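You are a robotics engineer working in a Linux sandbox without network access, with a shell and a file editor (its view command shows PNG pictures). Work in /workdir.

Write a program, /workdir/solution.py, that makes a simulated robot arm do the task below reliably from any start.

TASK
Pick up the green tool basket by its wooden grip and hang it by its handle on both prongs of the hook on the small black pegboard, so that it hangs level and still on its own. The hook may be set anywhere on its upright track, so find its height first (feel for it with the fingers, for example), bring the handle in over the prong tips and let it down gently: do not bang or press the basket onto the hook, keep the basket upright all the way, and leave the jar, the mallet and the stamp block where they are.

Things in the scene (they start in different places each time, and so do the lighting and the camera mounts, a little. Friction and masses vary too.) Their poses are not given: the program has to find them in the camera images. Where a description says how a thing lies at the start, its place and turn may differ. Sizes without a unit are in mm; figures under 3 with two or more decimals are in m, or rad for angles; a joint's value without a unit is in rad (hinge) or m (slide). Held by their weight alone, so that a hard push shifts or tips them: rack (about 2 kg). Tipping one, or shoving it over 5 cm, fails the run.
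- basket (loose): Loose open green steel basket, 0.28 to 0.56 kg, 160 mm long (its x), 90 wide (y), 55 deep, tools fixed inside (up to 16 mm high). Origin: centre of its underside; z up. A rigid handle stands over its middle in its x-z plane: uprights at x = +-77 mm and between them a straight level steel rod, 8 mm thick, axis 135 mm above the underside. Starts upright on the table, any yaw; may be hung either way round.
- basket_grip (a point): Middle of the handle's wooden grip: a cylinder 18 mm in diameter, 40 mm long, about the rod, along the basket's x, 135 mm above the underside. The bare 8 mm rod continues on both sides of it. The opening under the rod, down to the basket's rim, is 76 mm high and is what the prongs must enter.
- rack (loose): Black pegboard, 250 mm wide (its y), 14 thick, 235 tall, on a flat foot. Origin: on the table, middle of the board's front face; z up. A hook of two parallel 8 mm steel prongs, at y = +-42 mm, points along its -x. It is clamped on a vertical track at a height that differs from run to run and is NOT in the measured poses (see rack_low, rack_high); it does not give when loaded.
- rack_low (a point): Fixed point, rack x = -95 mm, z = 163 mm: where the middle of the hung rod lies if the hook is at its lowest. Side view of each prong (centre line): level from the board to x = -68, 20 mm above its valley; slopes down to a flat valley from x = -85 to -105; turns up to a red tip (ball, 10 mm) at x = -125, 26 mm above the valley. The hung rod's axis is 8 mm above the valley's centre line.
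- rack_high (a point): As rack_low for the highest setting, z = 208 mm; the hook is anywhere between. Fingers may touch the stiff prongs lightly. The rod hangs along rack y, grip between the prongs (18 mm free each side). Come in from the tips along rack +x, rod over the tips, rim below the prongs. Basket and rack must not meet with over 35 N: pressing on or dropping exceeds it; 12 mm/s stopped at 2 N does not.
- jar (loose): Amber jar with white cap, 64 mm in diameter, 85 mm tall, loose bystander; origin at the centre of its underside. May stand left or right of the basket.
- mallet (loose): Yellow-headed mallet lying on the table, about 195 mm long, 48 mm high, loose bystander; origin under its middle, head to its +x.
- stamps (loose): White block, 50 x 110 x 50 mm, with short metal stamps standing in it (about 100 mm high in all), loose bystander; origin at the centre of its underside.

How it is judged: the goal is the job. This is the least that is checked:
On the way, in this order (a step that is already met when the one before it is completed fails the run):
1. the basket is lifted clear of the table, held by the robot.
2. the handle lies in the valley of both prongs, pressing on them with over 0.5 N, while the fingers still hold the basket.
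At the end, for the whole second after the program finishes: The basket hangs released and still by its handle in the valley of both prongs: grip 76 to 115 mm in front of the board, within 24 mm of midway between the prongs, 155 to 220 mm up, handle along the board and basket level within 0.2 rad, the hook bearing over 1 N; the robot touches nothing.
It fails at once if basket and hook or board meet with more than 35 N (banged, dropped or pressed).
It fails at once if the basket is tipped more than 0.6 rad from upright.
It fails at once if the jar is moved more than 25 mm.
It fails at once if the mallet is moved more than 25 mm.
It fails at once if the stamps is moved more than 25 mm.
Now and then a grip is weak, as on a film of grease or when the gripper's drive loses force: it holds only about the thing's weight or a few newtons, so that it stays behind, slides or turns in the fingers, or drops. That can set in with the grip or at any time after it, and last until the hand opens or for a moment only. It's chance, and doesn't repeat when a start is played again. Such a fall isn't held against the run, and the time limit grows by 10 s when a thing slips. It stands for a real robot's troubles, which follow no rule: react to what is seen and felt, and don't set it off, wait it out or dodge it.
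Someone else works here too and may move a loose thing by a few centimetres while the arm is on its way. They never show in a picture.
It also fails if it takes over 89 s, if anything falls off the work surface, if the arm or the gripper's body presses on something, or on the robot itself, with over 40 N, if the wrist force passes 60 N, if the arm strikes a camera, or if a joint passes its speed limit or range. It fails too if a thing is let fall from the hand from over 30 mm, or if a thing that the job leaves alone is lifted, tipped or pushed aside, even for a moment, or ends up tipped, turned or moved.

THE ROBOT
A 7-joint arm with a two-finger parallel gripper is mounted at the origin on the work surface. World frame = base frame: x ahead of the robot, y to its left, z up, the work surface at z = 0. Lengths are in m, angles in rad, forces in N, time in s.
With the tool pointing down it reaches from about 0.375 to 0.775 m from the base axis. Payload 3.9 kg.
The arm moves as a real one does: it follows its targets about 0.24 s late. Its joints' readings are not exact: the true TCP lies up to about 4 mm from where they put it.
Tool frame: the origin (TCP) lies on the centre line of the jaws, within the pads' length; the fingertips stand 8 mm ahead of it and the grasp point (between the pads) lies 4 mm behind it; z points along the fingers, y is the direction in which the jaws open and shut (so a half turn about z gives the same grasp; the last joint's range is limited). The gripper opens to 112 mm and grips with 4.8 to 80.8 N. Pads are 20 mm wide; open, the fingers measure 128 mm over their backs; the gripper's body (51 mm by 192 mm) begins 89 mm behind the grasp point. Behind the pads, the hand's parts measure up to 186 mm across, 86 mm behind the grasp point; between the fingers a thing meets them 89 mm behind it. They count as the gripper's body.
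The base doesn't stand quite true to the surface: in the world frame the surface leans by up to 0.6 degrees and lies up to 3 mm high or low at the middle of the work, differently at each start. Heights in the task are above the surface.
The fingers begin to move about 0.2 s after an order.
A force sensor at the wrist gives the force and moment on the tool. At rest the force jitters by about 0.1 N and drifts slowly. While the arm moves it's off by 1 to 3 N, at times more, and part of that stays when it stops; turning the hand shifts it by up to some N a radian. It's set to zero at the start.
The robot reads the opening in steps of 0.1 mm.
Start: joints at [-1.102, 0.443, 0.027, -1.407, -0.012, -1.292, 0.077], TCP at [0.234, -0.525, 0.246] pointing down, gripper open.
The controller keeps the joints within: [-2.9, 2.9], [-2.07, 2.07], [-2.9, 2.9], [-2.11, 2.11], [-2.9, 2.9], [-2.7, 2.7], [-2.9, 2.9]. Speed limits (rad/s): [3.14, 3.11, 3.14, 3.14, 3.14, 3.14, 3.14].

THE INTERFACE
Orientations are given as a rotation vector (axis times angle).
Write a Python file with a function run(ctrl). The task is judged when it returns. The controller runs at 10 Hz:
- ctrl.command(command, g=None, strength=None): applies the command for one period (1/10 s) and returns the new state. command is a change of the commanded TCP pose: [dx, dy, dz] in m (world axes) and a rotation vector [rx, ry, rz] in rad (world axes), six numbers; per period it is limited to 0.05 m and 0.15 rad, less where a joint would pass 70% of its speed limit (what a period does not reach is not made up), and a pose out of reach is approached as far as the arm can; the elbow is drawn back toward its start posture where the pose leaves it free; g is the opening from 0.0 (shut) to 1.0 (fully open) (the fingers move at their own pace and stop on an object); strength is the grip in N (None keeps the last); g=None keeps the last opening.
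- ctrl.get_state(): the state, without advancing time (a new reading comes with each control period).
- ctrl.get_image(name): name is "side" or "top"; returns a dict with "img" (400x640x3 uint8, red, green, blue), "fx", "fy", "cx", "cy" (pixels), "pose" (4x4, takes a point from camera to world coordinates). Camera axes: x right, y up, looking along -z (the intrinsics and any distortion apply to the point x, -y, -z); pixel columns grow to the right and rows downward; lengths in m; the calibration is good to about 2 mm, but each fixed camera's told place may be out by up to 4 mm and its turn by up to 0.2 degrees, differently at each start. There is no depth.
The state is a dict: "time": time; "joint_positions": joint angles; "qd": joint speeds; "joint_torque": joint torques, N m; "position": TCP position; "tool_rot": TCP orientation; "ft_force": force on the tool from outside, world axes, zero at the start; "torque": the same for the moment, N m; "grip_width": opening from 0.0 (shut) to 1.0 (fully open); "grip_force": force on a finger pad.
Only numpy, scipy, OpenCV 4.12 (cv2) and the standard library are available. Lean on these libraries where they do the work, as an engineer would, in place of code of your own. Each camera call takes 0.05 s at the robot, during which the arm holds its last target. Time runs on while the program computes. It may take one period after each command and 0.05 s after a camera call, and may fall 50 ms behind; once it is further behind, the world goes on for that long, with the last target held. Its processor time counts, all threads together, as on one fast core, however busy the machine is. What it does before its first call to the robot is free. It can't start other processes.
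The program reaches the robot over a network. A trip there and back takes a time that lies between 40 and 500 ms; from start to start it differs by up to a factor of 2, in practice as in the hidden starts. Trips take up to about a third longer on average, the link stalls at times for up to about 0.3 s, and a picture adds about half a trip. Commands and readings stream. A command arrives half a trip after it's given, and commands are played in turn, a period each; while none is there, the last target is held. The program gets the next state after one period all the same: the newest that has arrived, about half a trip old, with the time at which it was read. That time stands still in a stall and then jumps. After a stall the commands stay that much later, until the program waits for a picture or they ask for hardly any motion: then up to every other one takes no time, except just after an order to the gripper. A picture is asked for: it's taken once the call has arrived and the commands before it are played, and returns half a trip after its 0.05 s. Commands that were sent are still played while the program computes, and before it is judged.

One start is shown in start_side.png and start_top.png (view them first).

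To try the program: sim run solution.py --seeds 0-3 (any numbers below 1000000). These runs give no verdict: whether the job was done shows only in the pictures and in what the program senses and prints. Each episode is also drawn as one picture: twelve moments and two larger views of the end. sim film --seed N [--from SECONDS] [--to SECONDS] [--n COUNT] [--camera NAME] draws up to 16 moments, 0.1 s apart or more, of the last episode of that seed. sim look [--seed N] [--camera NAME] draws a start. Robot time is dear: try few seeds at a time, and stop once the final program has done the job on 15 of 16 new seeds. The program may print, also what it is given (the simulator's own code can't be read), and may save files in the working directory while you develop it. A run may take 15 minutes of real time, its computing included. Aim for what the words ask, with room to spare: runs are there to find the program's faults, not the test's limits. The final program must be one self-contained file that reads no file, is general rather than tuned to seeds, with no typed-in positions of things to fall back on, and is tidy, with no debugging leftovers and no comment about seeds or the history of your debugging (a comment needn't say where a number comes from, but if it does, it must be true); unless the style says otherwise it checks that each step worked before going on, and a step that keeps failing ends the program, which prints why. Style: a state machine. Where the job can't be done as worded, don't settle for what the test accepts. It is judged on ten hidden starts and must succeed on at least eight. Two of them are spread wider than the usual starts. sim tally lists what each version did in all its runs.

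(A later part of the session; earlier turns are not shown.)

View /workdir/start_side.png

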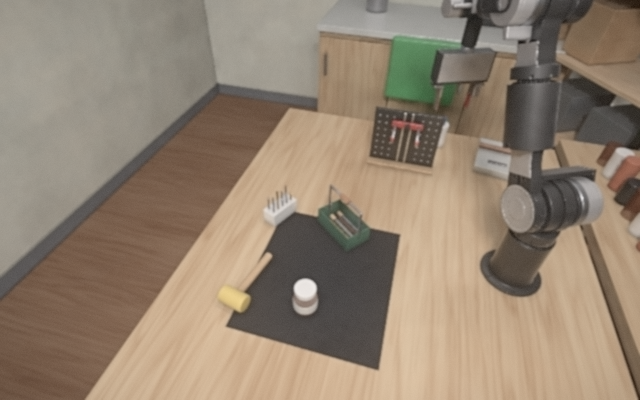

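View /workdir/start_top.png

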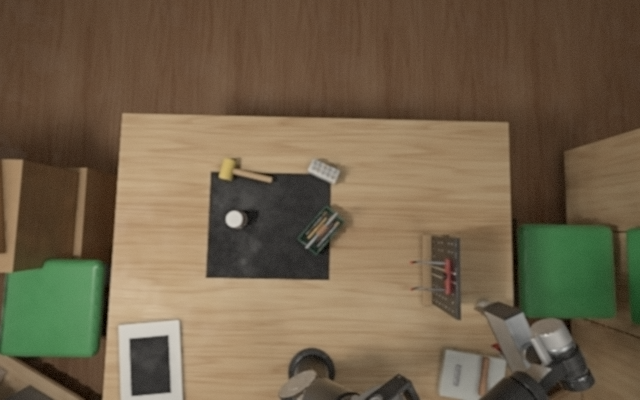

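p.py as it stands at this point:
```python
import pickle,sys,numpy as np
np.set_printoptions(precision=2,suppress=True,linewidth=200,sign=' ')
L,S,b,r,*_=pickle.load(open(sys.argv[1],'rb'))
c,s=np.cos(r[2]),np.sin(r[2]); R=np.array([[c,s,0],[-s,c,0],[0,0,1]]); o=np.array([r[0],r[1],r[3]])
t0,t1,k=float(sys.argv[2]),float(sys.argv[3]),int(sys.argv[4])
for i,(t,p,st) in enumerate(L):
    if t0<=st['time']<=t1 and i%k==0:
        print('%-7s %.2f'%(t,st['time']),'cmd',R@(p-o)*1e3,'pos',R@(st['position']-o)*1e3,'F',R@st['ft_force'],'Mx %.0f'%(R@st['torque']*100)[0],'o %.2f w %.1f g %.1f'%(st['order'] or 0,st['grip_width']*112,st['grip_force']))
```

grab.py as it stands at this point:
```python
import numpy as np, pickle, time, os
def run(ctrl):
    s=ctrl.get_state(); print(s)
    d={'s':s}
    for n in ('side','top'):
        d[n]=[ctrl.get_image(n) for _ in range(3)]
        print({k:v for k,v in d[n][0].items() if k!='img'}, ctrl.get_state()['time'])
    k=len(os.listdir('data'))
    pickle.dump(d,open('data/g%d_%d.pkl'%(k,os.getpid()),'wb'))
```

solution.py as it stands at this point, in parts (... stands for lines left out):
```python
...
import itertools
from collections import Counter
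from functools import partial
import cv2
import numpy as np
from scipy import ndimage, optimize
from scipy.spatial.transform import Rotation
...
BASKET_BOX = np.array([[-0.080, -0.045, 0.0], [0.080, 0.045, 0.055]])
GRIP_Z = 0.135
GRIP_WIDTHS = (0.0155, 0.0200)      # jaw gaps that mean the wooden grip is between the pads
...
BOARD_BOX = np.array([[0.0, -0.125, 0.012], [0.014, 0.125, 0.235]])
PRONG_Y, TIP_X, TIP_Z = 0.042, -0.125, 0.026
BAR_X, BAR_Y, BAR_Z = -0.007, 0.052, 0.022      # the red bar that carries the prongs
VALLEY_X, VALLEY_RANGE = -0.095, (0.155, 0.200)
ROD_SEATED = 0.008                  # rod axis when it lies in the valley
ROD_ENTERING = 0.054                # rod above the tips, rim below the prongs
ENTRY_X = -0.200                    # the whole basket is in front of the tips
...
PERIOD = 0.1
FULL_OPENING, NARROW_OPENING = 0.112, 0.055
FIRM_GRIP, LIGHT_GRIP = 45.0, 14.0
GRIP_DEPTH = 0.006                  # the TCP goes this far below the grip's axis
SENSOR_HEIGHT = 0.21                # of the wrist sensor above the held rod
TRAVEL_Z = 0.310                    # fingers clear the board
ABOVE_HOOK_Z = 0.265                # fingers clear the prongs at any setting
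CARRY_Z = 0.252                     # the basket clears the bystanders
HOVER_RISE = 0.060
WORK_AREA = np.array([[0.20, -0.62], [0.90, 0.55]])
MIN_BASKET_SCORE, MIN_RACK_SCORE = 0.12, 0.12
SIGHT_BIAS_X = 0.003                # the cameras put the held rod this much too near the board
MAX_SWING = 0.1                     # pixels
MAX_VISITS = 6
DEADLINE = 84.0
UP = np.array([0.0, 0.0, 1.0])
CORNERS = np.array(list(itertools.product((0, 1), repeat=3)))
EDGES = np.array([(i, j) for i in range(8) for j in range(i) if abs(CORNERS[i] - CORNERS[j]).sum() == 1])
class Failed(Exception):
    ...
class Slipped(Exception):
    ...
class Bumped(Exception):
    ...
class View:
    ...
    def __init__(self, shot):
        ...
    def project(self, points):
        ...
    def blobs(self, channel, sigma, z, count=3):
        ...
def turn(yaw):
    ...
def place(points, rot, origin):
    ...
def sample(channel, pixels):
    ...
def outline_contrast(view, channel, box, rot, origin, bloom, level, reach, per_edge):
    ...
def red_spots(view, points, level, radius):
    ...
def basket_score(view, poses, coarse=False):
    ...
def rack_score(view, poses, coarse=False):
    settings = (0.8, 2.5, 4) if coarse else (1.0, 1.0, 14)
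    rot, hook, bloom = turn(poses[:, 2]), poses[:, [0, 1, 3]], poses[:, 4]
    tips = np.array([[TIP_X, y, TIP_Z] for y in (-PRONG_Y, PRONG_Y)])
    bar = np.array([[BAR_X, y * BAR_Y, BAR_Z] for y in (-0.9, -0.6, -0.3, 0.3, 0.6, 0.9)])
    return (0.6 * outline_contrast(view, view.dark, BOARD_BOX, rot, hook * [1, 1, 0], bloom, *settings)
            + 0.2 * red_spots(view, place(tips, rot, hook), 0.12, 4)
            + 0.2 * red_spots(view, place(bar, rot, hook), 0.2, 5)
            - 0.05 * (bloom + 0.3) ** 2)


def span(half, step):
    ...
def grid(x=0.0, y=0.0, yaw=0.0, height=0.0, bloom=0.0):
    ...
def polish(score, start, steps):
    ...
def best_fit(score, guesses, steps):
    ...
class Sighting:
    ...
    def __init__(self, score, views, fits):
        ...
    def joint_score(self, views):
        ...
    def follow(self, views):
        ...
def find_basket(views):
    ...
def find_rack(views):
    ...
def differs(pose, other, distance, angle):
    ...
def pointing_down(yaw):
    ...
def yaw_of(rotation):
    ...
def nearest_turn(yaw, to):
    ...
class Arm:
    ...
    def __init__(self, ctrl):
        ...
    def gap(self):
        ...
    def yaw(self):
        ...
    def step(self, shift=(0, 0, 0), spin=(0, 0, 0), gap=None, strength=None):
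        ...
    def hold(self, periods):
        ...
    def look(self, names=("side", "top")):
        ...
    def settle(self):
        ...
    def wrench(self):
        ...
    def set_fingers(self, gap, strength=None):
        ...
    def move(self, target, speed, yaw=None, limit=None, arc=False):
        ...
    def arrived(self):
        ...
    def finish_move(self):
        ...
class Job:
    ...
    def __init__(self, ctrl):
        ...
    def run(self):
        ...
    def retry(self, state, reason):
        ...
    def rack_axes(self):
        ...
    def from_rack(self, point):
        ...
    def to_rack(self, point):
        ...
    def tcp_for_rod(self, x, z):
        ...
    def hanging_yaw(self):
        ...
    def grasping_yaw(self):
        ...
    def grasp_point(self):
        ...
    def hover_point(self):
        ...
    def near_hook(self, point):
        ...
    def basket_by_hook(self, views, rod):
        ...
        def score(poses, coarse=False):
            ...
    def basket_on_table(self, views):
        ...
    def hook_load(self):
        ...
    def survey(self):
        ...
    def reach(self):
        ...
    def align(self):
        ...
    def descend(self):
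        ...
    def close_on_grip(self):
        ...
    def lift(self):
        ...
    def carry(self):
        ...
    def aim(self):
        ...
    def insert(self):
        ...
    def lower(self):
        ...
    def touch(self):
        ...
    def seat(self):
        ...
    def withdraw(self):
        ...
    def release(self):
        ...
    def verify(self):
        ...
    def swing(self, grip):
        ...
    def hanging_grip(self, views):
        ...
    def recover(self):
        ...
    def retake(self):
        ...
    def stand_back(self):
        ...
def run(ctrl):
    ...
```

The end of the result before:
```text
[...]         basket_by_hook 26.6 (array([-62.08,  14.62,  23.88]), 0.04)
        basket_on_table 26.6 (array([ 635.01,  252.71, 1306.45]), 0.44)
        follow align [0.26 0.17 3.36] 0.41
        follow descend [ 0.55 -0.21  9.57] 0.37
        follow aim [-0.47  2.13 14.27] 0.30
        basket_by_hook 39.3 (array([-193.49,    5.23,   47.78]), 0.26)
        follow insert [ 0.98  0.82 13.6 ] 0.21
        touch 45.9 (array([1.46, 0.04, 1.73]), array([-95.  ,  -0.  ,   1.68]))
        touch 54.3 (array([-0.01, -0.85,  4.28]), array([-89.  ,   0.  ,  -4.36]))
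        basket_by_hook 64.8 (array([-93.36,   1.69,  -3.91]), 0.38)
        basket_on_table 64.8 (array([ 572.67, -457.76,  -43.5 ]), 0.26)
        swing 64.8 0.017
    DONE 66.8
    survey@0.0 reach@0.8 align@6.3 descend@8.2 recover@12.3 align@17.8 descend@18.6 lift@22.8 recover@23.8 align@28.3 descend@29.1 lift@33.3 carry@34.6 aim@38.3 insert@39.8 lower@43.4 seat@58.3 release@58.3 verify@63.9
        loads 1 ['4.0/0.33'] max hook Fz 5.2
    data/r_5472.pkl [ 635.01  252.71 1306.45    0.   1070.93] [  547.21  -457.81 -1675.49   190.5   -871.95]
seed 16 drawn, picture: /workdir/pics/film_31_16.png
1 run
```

```bash
cd /workdir; python3 p.py data/r_4921.pkl 10.2 13.2 1 | cut -c1-14,42-; echo;  python3 p.py data/r_4921.pkl 21.5 23.2 1| cut -c1-14,42-; echo; python3 p.py data/r_4921.pkl 32.5 34 1| cut -c1-14,42-; echo; python3 p.py data/r_5472.pkl 11 12.8 1| cut -c1-14,42-; sim run grab.py --seeds 15 | tail -1; ls -t data | head -2
```

View /workdir/pics/film_30_15.png

```text
descend 10.24 7] pos [-482.01    7.96  -29.51] F [ 0.14  0.71  0.24] Mx -1 o 0.00 w 112.0 g 0.0
descend 10.35 7] pos [-481.91    7.77  -29.63] F [ 0.14  0.51  0.19] Mx -1 o 0.00 w 109.9 g 0.0
descend 10.44 7] pos [-481.8     7.55  -29.8 ] F [ 0.16  0.56  0.17] Mx -1 o 0.00 w 100.5 g 0.0
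descend 10.54 7] pos [-481.73    7.36  -29.94] F [ 0.29  0.46  0.24] Mx -0 o 0.00 w 88.3 g 0.0
descend 10.79 7] pos [-482.16    8.27  -29.35] F [ 0.2   0.64 -0.17] Mx -1 o 0.00 w 57.1 g 0.0
descend 10.88 7] pos [-482.26    8.4   -29.22] F [ 0.1   0.59 -0.07] Mx -0 o 0.00 w 45.7 g 0.0
descend 11.00 7] pos [-482.34    8.54  -29.15] F [ 0.03  0.7  -0.04] Mx -1 o 0.00 w 31.1 g 0.0
descend 11.09 7] pos [-481.94    8.9   -28.97] F [ 1.05  1.57 -0.87] Mx 17 o 0.00 w 19.6 g 0.5
descend 11.19 7] pos [-482.13    8.68  -29.08] F [ 0.66  0.62  2.36] Mx -1 o 0.00 w 17.5 g 14.0
descend 11.30 7] pos [-482.2     8.7   -29.04] F [ 1.34 -0.21  1.21] Mx -16 o 0.00 w 17.5 g 14.0
descend 11.40 7] pos [-482.19    8.73  -29.05] F [ 1.35  0.09  0.84] Mx -9 o 0.00 w 17.5 g 14.0
descend 11.49 7] pos [-482.19    8.76  -29.08] F [ 1.58  0.05  0.85] Mx -9 o 0.00 w 17.5 g 14.0
descend 11.59 7] pos [-482.2     8.77  -29.1 ] F [ 1.8  -0.12  0.95] Mx -12 o 0.00 w 17.3 g 26.1
descend 11.69 7] pos [-482.26    8.82  -29.05] F [ 1.7   0.27  0.52] Mx -4 o 0.00 w 17.3 g 26.1
descend 11.79 7] pos [-482.33    8.81  -29.04] F [ 1.74  0.37  0.56] Mx -3 o 0.00 w 17.3 g 26.1
descend 11.89 7] pos [-482.37    8.8   -29.06] F [ 1.75  0.51  0.43] Mx -2 o 0.00 w 17.3 g 26.1
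descend 12.20 7] pos [-482.45    8.81  -29.05] F [ 1.72  0.48  0.46] Mx -2 o 0.00 w 17.3 g 26.1
lift    12.30 7] pos [-482.46    8.8   -29.05] F [ 1.79  0.48  0.38] Mx -1 o 0.00 w 17.3 g 26.1
lift    12.39 8] pos [-482.56    8.77  -29.08] F [ 1.3   0.62 -1.39] Mx 4 o 0.00 w 17.3 g 26.1
lift    12.49 2] pos [-482.97    8.84  -28.82] F [ 0.61  0.94 -2.73] Mx 6 o 0.00 w 17.3 g 26.1
lift    12.60  ] pos [-482.7     8.39  -27.49] F [ 0.28  1.03 -3.04] Mx 9 o 0.00 w 17.3 g 26.1
lift    12.70  ] pos [-482.32    7.58  -24.31] F [ 0.33  0.72 -4.4 ] Mx 3 o 0.00 w 17.3 g 26.1
lift    12.79 2] pos [-482.32    7.59  -16.38] F [-0.27 -0.19  3.91] Mx -16 o 0.00 w 16.6 g 26.7
lift    12.89 2] pos [-483.13    9.28   -2.87] F [-0.43  0.72 -0.55] Mx -0 o 0.00 w 3.0 g 0.0
recover 12.99 4] pos [-482.38    8.7     9.56] F [ 0.03  0.54 -0.24] Mx -1 o 112.00 w 0.5 g 0.0
recover 13.10 4] pos [-482.57    8.93   24.08] F [ 1.04  0.77  0.8 ] Mx 0 o 112.00 w 0.5 g 0.0
recover 13.19 4] pos [-482.52    9.19   32.55] F [ 0.58  0.45  0.91] Mx 0 o 112.00 w 1.4 g 0.0

descend 21.51 7] pos [-486.43    7.65  -29.12] F [ 0.28  0.71  0.08] Mx -0 o 0.00 w 47.7 g 0.0
descend 21.51 7] pos [-486.43    7.65  -29.12] F [ 0.28  0.71  0.08] Mx -0 o 0.00 w 47.7 g 0.0
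descend 21.51 7] pos [-486.43    7.65  -29.12] F [ 0.28  0.71  0.08] Mx -0 o 0.00 w 47.7 g 0.0
descend 21.83 7] pos [-486.26    7.54  -29.2 ] F [ 0.1   0.8  -3.97] Mx -3 o 0.00 w 17.5 g 14.0
descend 21.93 7] pos [-486.2     7.54  -29.21] F [ 1.61  0.77 -1.39] Mx 5 o 0.00 w 17.5 g 14.0
descend 22.03 7] pos [-486.23    7.61  -29.15] F [ 0.72  0.88  0.76] Mx 1 o 0.00 w 17.7 g 12.0
descend 22.14 7] pos [-486.24    7.6   -29.15] F [ 0.68  0.82  0.76] Mx 2 o 0.00 w 17.7 g 12.0
descend 22.23 7] pos [-486.22    7.61  -29.13] F [ 0.71  0.84  0.66] Mx 0 o 0.00 w 17.7 g 12.0
descend 22.33 7] pos [-486.27    7.59  -29.14] F [ 1.55  1.38  0.56] Mx 11 o 0.00 w 17.7 g 12.0
descend 22.44 7] pos [-486.62    7.44  -29.12] F [ 1.36  1.43  0.57] Mx 14 o 0.00 w 17.7 g 12.0
descend 22.54 7] pos [-486.6     7.42  -29.14] F [ 0.25  1.53 -0.81] Mx 16 o 0.00 w 17.7 g 12.0
descend 22.79 7] pos [-486.63    7.41  -29.07] F [-0.42  1.08 -0.78] Mx 7 o 0.00 w 17.7 g 12.0
recover 22.90 7] pos [-486.59    7.35  -29.43] F [-0.81  0.27  1.25] Mx -11 o 112.00 w 17.7 g 12.0
recover 23.00 7] pos [-486.58    7.33  -29.51] F [-0.76  0.42  1.15] Mx -6 o 112.00 w 17.7 g 12.0
recover 23.07 7] pos [-486.51    7.28  -29.57] F [-1.06  0.73  0.44] Mx -3 o 112.00 w 17.8 g 4.7
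recover 23.07 7] pos [-486.51    7.28  -29.57] F [-1.06  0.73  0.44] Mx -3 o 112.00 w 17.8 g 4.7

descend 32.56 7] pos [-489.57    5.54  -29.1 ] F [ 0.94  1.06  0.57] Mx 5 o 0.00 w 17.3 g 28.8
descend 32.67 7] pos [-489.58    5.54  -29.1 ] F [ 1.04  1.09  0.63] Mx 6 o 0.00 w 17.3 g 28.8
descend 32.77 7] pos [-489.54    5.56  -29.06] F [ 1.65  1.42  0.49] Mx 12 o 0.00 w 17.3 g 28.8
descend 32.86 7] pos [-489.89    5.39  -29.06] F [ 1.42  1.51  0.45] Mx 13 o 0.00 w 17.3 g 28.8
descend 33.11 7] pos [-490.01    5.32  -29.11] F [ 1.43  1.35  0.62] Mx 12 o 0.00 w 17.3 g 28.8
lift    33.21 7] pos [-490.05    5.32  -29.09] F [ 1.37  1.34  0.58] Mx 12 o 0.00 w 17.3 g 28.8
lift    33.31 8] pos [-490.12    5.29  -29.09] F [ 1.38  1.31  0.6 ] Mx 13 o 0.00 w 17.3 g 28.8
lift    33.42 2] pos [-490.1     5.28  -29.12] F [ 1.51  1.34  0.59] Mx 12 o 0.00 w 17.3 g 28.8
lift    33.51  ] pos [-489.8     4.56  -28.78] F [ 0.04  0.82 -3.38] Mx 7 o 0.00 w 17.3 g 28.8
lift    33.61  ] pos [-489.15    3.42  -25.64] F [-0.13  0.31 -4.7 ] Mx -5 o 0.00 w 17.3 g 28.8
lift    33.72 2] pos [-489.4     4.08  -15.21] F [-1.42 -0.59  9.11] Mx -27 o 0.00 w 16.1 g 28.7
lift    33.81 2] pos [-490.23    5.91   -2.22] F [-1.02 -0.04 -0.58] Mx -2 o 0.00 w 2.8 g 0.0
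recover 33.92 4] pos [-489.66    5.3    11.68] F [ 0.25  0.57  0.16] Mx -1 o 112.00 w 0.5 g 0.0

descend 11.08  ] pos [-715.87   12.01  -60.94] F [-0.89 -0.06  0.03] Mx -0 o 0.00 w 44.5 g 0.0
descend 11.18  ] pos [-715.9    12.07  -60.85] F [-1.01 -0.02 -0.01] Mx -0 o 0.00 w 33.1 g 0.0
descend 11.28  ] pos [-715.85   12.17  -60.86] F [-0.94  0.08  0.01] Mx 0 o 0.00 w 20.6 g 0.0
descend 11.38  ] pos [-715.91   12.06  -60.94] F [-1.02 -0.4  -0.11] Mx -10 o 0.00 w 17.5 g 14.0
descend 11.48  ] pos [-715.96   12.06  -60.92] F [-0.9  -0.34 -0.26] Mx -12 o 0.00 w 17.5 g 14.0
descend 11.58  ] pos [-715.98   12.05  -60.92] F [-0.93 -0.47 -0.43] Mx -15 o 0.00 w 17.5 g 14.0
descend 11.68  ] pos [-715.97   12.02  -60.91] F [-0.94 -0.52 -0.54] Mx -15 o 0.00 w 17.5 g 15.4
descend 11.78  ] pos [-715.99   12.07  -60.89] F [-0.95 -0.5  -0.77] Mx -16 o 0.00 w 17.5 g 15.4
descend 11.88  ] pos [-715.96   12.09  -60.92] F [-1.02 -0.5  -0.8 ] Mx -16 o 0.00 w 17.5 g 15.4
descend 11.98  ] pos [-715.9    12.11  -60.94] F [-1.02 -0.6  -1.03] Mx -15 o 0.00 w 17.5 g 15.4
descend 12.08  ] pos [-715.98   12.09  -60.89] F [-1.07 -0.57 -1.11] Mx -15 o 0.00 w 17.5 g 15.4
descend 12.34  ] pos [-715.97   12.16  -60.92] F [-1.05 -0.53 -1.39] Mx -13 o 0.00 w 17.5 g 15.4
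recover 12.44  ] pos [-715.97   12.19  -60.83] F [-1.06 -0.61 -1.37] Mx -14 o 112.00 w 17.5 g 15.4
recover 12.54  ] pos [-715.97   12.17  -60.87] F [-1.11 -0.54 -1.33] Mx -14 o 112.00 w 17.5 g 15.4
recover 12.64  ] pos [-715.96   12.27  -60.81] F [-1.06  0.08 -0.22] Mx 0 o 112.00 w 18.5 g 0.0
recover 12.74  ] pos [-715.85   12.6   -60.47] F [-0.83  0.29 -0.01] Mx 1 o 112.00 w 28.1 g 0.0
1 run
g26_11924.pkl
r_5472.pkl
```

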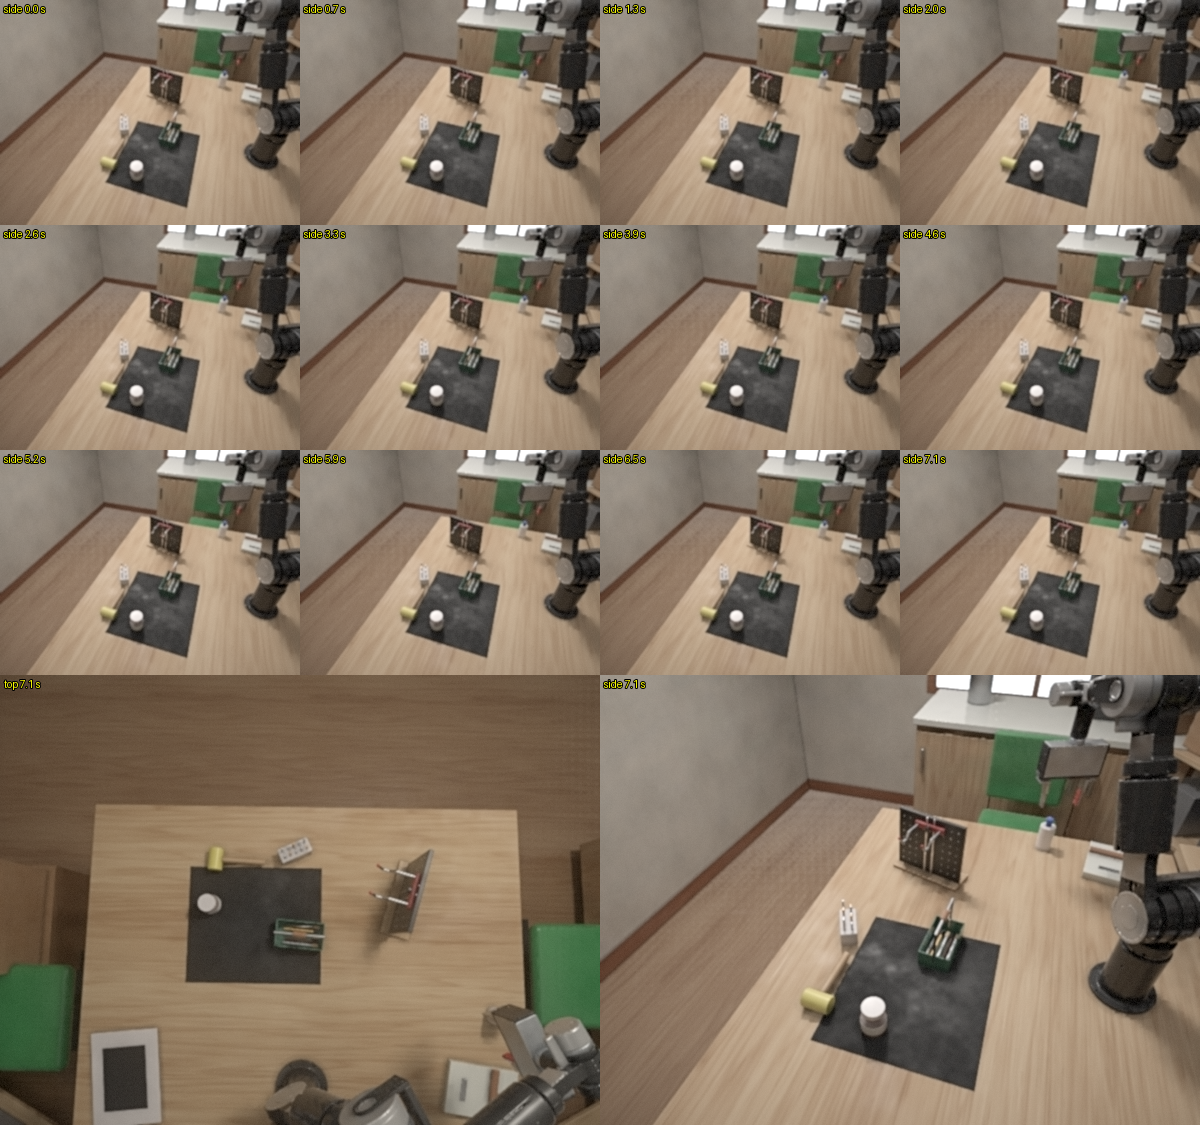

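```bash
cd /workdir; cat > t6.py <<'E'
import pickle,glob,sys,time
import solution
from solution import *
np.set_printoptions(precision=0,suppress=True,linewidth=200)
def starts():
    for f in sorted(glob.glob('data/g*.pkl')):
        d=pickle.load(open(f,'rb')); yield f,{n:d[n][0] for n in('side','top')}
    for f in sorted(glob.glob('data/r_*.pkl')):
        S=pickle.load(open(f,'rb'))[1]; yield f,{n:x for t,n,x,st in S[:2]}
W=lambda P,p:place(np.array(P),turn(p[None,2]),np.array([[p[0],p[1],0]]))[0]
def ov(shot,p,r=45,s=5):
    v=View(shot); segs=W(BOARD_BOX[CORNERS,[0,1,2]],p)[EDGES]
    c=v.project(segs.reshape(-1,3)); c=((c.max(0)+c.min(0))/2).astype(int)
    im=cv2.resize(shot['img'][c[1]-r:c[1]+r,c[0]-r:c[0]+r,::-1],None,fx=s,fy=s,interpolation=cv2.INTER_CUBIC)
    f=lambda p: tuple(np.round((v.project(p)-c+r+.5)*s-.5).astype(int).tolist())
    for a,b in segs: cv2.line(im,f(a),f(b),(255,255,0),1)
    for q in W([[TIP_X,y,p[3]+TIP_Z] for y in(-.042,.042)]+[[BAR_X,y*BAR_Y,BAR_Z+p[3]] for y in (-1,0,1)],p): cv2.circle(im,f(q),2,(0,255,255),-1)
    return im
if __name__=='__main__':
    solution.MIN_RACK_SCORE=-1; ims=[]
    for f,sh in starts():
        V={n:View(x) for n,x in sh.items()}; t=time.time(); r=find_rack(V)
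        if r is None: print(f,None); continue
        print(f[5:12],'%.2f'%(time.time()-t),r.pose*1e3,(r.bias['side']-r.bias['top'])*1e3,['%.2f'%rack_score(V[n],(r.pose+r.bias[n])[None])[0] for n in V])
        if any(k in f for k in sys.argv[1:]): ims.append(np.hstack([ov(sh[n],r.pose+r.bias[n]) for n in V]))
    while len(ims)%2: ims.append(ims[0]*0)
    cv2.imwrite('z1.png',np.vstack([np.hstack(ims[i:i+2]) for i in range(0,len(ims),2)]))
E
python3 t6.py g26 5472 5359 3932 4640 4389
```

View /workdir/z1.png

```text
g0_870. 0.26 [  633.  -322. -1301.   168.  -236.] [   1.   -6.    2.    0. -305.] ['0.39', '0.31']
g10_350 0.22 [  482.  -456. -1785.   179.  -305.] [   1.    7.   -0.    0. -148.] ['0.33', '0.31']
g11_356 0.21 [  393.  -362. -1855.   167.  -375.] [   8.    2.    0.    0. -241.] ['0.36', '0.33']
g1_869. 0.21 [  571.  -321. -1865.   192.  -156.] [  -5.    4.    3.    0. -446.] ['0.43', '0.27']
data/g26_11924.pkl None
g2_1467 0.23 [  408.  -434. -1817.   182.  -222.] [   3.   11.    5.    0. -327.] ['0.39', '0.35']
g3_1469 0.23 [  527.  -400. -1525.   159.  -392.] [  -1.    2.   -3.    0. -157.] ['0.43', '0.35']
g4_1471 0.22 [  435.  -288. -1706.   159.  -209.] [   2.    5.    3.    0. -427.] ['0.47', '0.27']
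g5_1472 0.22 [  559.  -422. -1828.   183.  -386.] [   5.    3.    7.    0. -231.] ['0.40', '0.38']
g6_2464 0.25 [  505.  -273. -1641.   201.  -262.] [   2.   -3.   -1.    0. -170.] ['0.50', '0.31']
g7_2519 0.21 [  536.  -338. -1734.   171.  -200.] [   3.    4.    4.    0. -316.] ['0.37', '0.32']
g8_2525 0.24 [  464.  -393. -1403.   185.  -186.] [  -2.    9.   -4.    0. -293.] ['0.29', '0.27']
g9_2522 0.21 [  491.  -307. -1396.   197.  -243.] [  -2.   -5.   -5.    0. -218.] ['0.41', '0.34']
r_3932. 0.23 [  393.  -362. -1852.   167.  -412.] [   8.    2.   -3.    0. -197.] ['0.36', '0.33']
r_4347. 0.24 [  435.  -288. -1701.   159.  -194.] [   2.    4.   -1.    0. -440.] ['0.48', '0.27']
r_4389. 0.21 [  439.  -256. -1351.   188.  -275.] [   3.   -3.   -3.    0. -303.] ['0.49', '0.33']
r_4640. 0.26 [  464.  -393. -1405.   185.  -212.] [  -2.    9.   -2.    0. -259.] ['0.29', '0.27']
r_4825. 0.23 [  482.  -456. -1783.   179.  -313.] [   1.    7.   -1.    0. -149.] ['0.33', '0.31']
r_4915. 0.22 [  492.  -307. -1396.   196.  -256.] [  -3.   -5.   -2.    0. -217.] ['0.41', '0.33']
r_4921. 0.24 [  492.  -326. -1714.   159.  -198.] [  -3.   -1.    2.    0. -319.] ['0.44', '0.25']
r_5054. 0.23 [  505.  -273. -1641.   201.  -283.] [   2.   -3.   -1.    0. -157.] ['0.50', '0.31']
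r_5359. 0.22 [  536.  -337. -1735.   171.  -193.] [   3.    4.    3.    0. -314.] ['0.37', '0.32']
r_5472. 0.24 [  547.  -458. -1675.   191.  -872.] [  9. -10.   8.   0. 179.] ['0.44', '0.29']
r_5659. 0.23 [  566.  -289. -1762.   176.  -319.] [   5.   -0.   -5.    0. -463.] ['0.47', '0.28']
```

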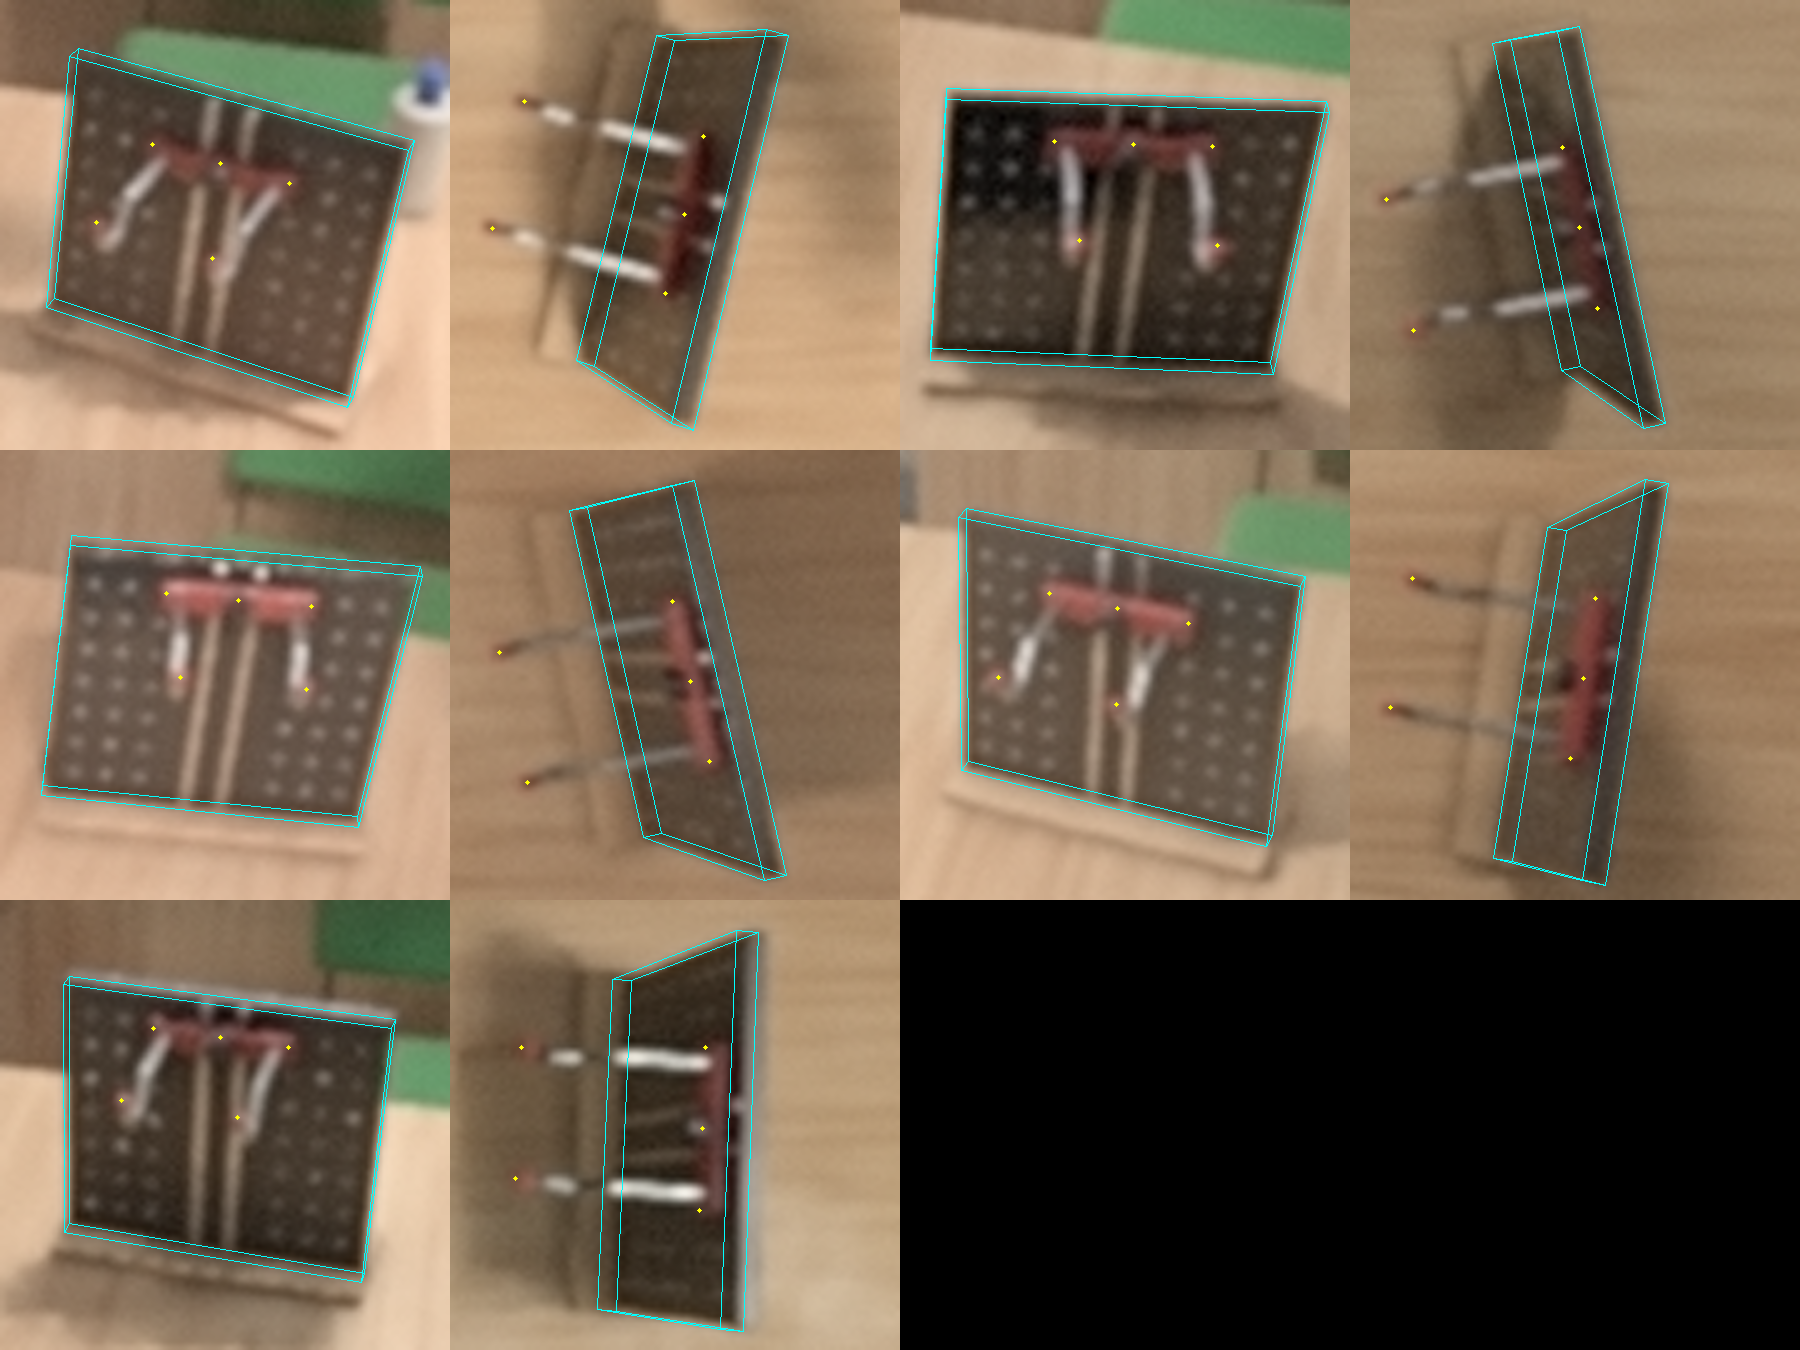

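```bash
cd /workdir; python3 - <<'E'
s=open('solution.py').read()
def rep(a,b,c=1):
    global s
    assert s.count(a)>=1,a
    s=s.replace(a,b)
rep("""    return (0.6 * outline_contrast(view, view.dark, BOARD_BOX, rot, hook * [1, 1, 0], bloom, *settings)
""","""    # In some light the board's edges shine, and only its front face looks dark.
    outlines = [outline_contrast(view, view.dark, box, rot, hook * [1, 1, 0], bloom, *settings)
                for box in (BOARD_BOX, BOARD_BOX * [0.01, 1, 1])]
    return (0.6 * np.maximum(*outlines)
""")
open('solution.py','w').write(s)
E
python3 t6.py g26 5472 4640 4389; python3 - <<'E'
import pickle,glob
from solution import *
d=pickle.load(open(glob.glob('/workdir/data/g26*')[0],'rb')); v=View(d['top'][0]); print(v.blobs(v.red,5,.2,6)); v2=View(d['side'][0]); print(v2.blobs(v2.red,5,.2,6))
a=np.hstack([cv2.resize(d[n][0]['img'][y:y+100,x:x+100,::-1],None,fx=5,fy=5,interpolation=cv2.INTER_CUBIC) for n,x,y in(('top',380,155),('side',305,95))])
b=np.hstack([cv2.resize(np.clip(w.red[y:y+100,x:x+100]*1000+50,0,255).astype(np.uint8),None,fx=5,fy=5) for w,x,y in((v,380,155),(v2,305,95))])
cv2.imwrite('/workdir/z2.png',np.vstack([a,np.dstack([b]*3)]))
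E
```

View /workdir/z2.png

```text
g0_870. 0.48 [  633.  -323. -1302.   165.  -240.] [  2. -10.   3.   0. -17.] ['0.40', '0.31']
g10_350 0.45 [  482.  -456. -1785.   179.  -305.] [   1.    7.   -0.    0. -148.] ['0.33', '0.31']
g11_356 0.41 [  393.  -362. -1855.   167.  -375.] [   8.    2.    0.    0. -241.] ['0.36', '0.33']
g1_869. 0.42 [  571.  -321. -1866.   192.  -155.] [  -5.    4.    4.    0. -449.] ['0.43', '0.27']
g26_119 0.49 [471.  14. -84. 210. 281.] [  -9.   10.   -4.    0. -480.] ['0.15', '0.20']
g2_1467 0.44 [  408.  -434. -1817.   182.  -230.] [   3.   12.    5.    0. -322.] ['0.39', '0.35']
g3_1469 0.47 [  527.  -401. -1526.   154.  -408.] [  0.  -4.  -2.   0. 236.] ['0.43', '0.34']
g4_1471 0.42 [  435.  -288. -1706.   159.  -212.] [   2.    5.    3.    0. -417.] ['0.47', '0.27']
g5_1472 0.41 [  558.  -423. -1828.   183.  -385.] [  4.  -3.   7.   0. 257.] ['0.41', '0.38']
g6_2464 0.48 [  505.  -273. -1641.   201.  -262.] [   2.   -3.   -1.    0. -170.] ['0.50', '0.31']
g7_2519 0.43 [  536.  -338. -1734.   171.  -200.] [   3.    4.    4.    0. -306.] ['0.37', '0.32']
g8_2525 0.50 [  464.  -392. -1405.   188.  -181.] [  -3.   13.   -3.    0. -531.] ['0.31', '0.27']
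g9_2522 0.41 [  491.  -307. -1396.   197.  -243.] [  -2.   -5.   -5.    0. -218.] ['0.41', '0.34']
r_3932. 0.47 [  393.  -362. -1852.   167.  -412.] [   8.    2.   -3.    0. -207.] ['0.36', '0.33']
r_4347. 0.44 [  435.  -288. -1701.   159.  -185.] [   2.    4.   -1.    0. -442.] ['0.48', '0.27']
r_4389. 0.42 [  439.  -256. -1351.   188.  -275.] [   3.   -3.   -3.    0. -307.] ['0.49', '0.33']
r_4640. 0.45 [  464.  -392. -1405.   188.  -178.] [  -3.   14.   -2.    0. -532.] ['0.31', '0.27']
r_4825. 0.44 [  482.  -456. -1783.   179.  -313.] [   1.    7.   -1.    0. -149.] ['0.33', '0.31']
r_4915. 0.41 [  492.  -307. -1396.   196.  -256.] [  -3.   -5.   -2.    0. -217.] ['0.41', '0.33']
r_4921. 0.43 [  492.  -326. -1714.   159.  -198.] [  -3.   -1.    2.    0. -324.] ['0.44', '0.25']
r_5054. 0.42 [  505.  -273. -1641.   201.  -283.] [   2.   -3.   -1.    0. -157.] ['0.50', '0.31']
r_5359. 0.41 [  536.  -337. -1735.   171.  -191.] [   4.    4.    3.    0. -316.] ['0.37', '0.32']
r_5472. 0.40 [  548.  -467. -1668.   187.  -211.] [  8.  -8.   0.   0. -87.] ['0.47', '0.40']
r_5659. 0.47 [  566.  -291. -1761.   174.  -339.] [ 5. -6. -5.  0. 90.] ['0.50', '0.27']
[[ 0.6068618  -0.31072265]
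 [ 0.49153024  0.01577649]
 [ 0.57888253  0.02698931]
 [ 0.51237705  0.12310717]
 [ 0.40843119  0.02082145]
 [ 0.6636858   0.3150191 ]]
[[ 0.3975026  -0.54073774]
 [ 0.37715367 -0.32996781]
 [ 0.61408036 -0.32067242]
 [ 0.28502409 -0.55348018]
 [ 0.46306378  0.18799512]
 [ 0.78047687 -0.46390849]]
```

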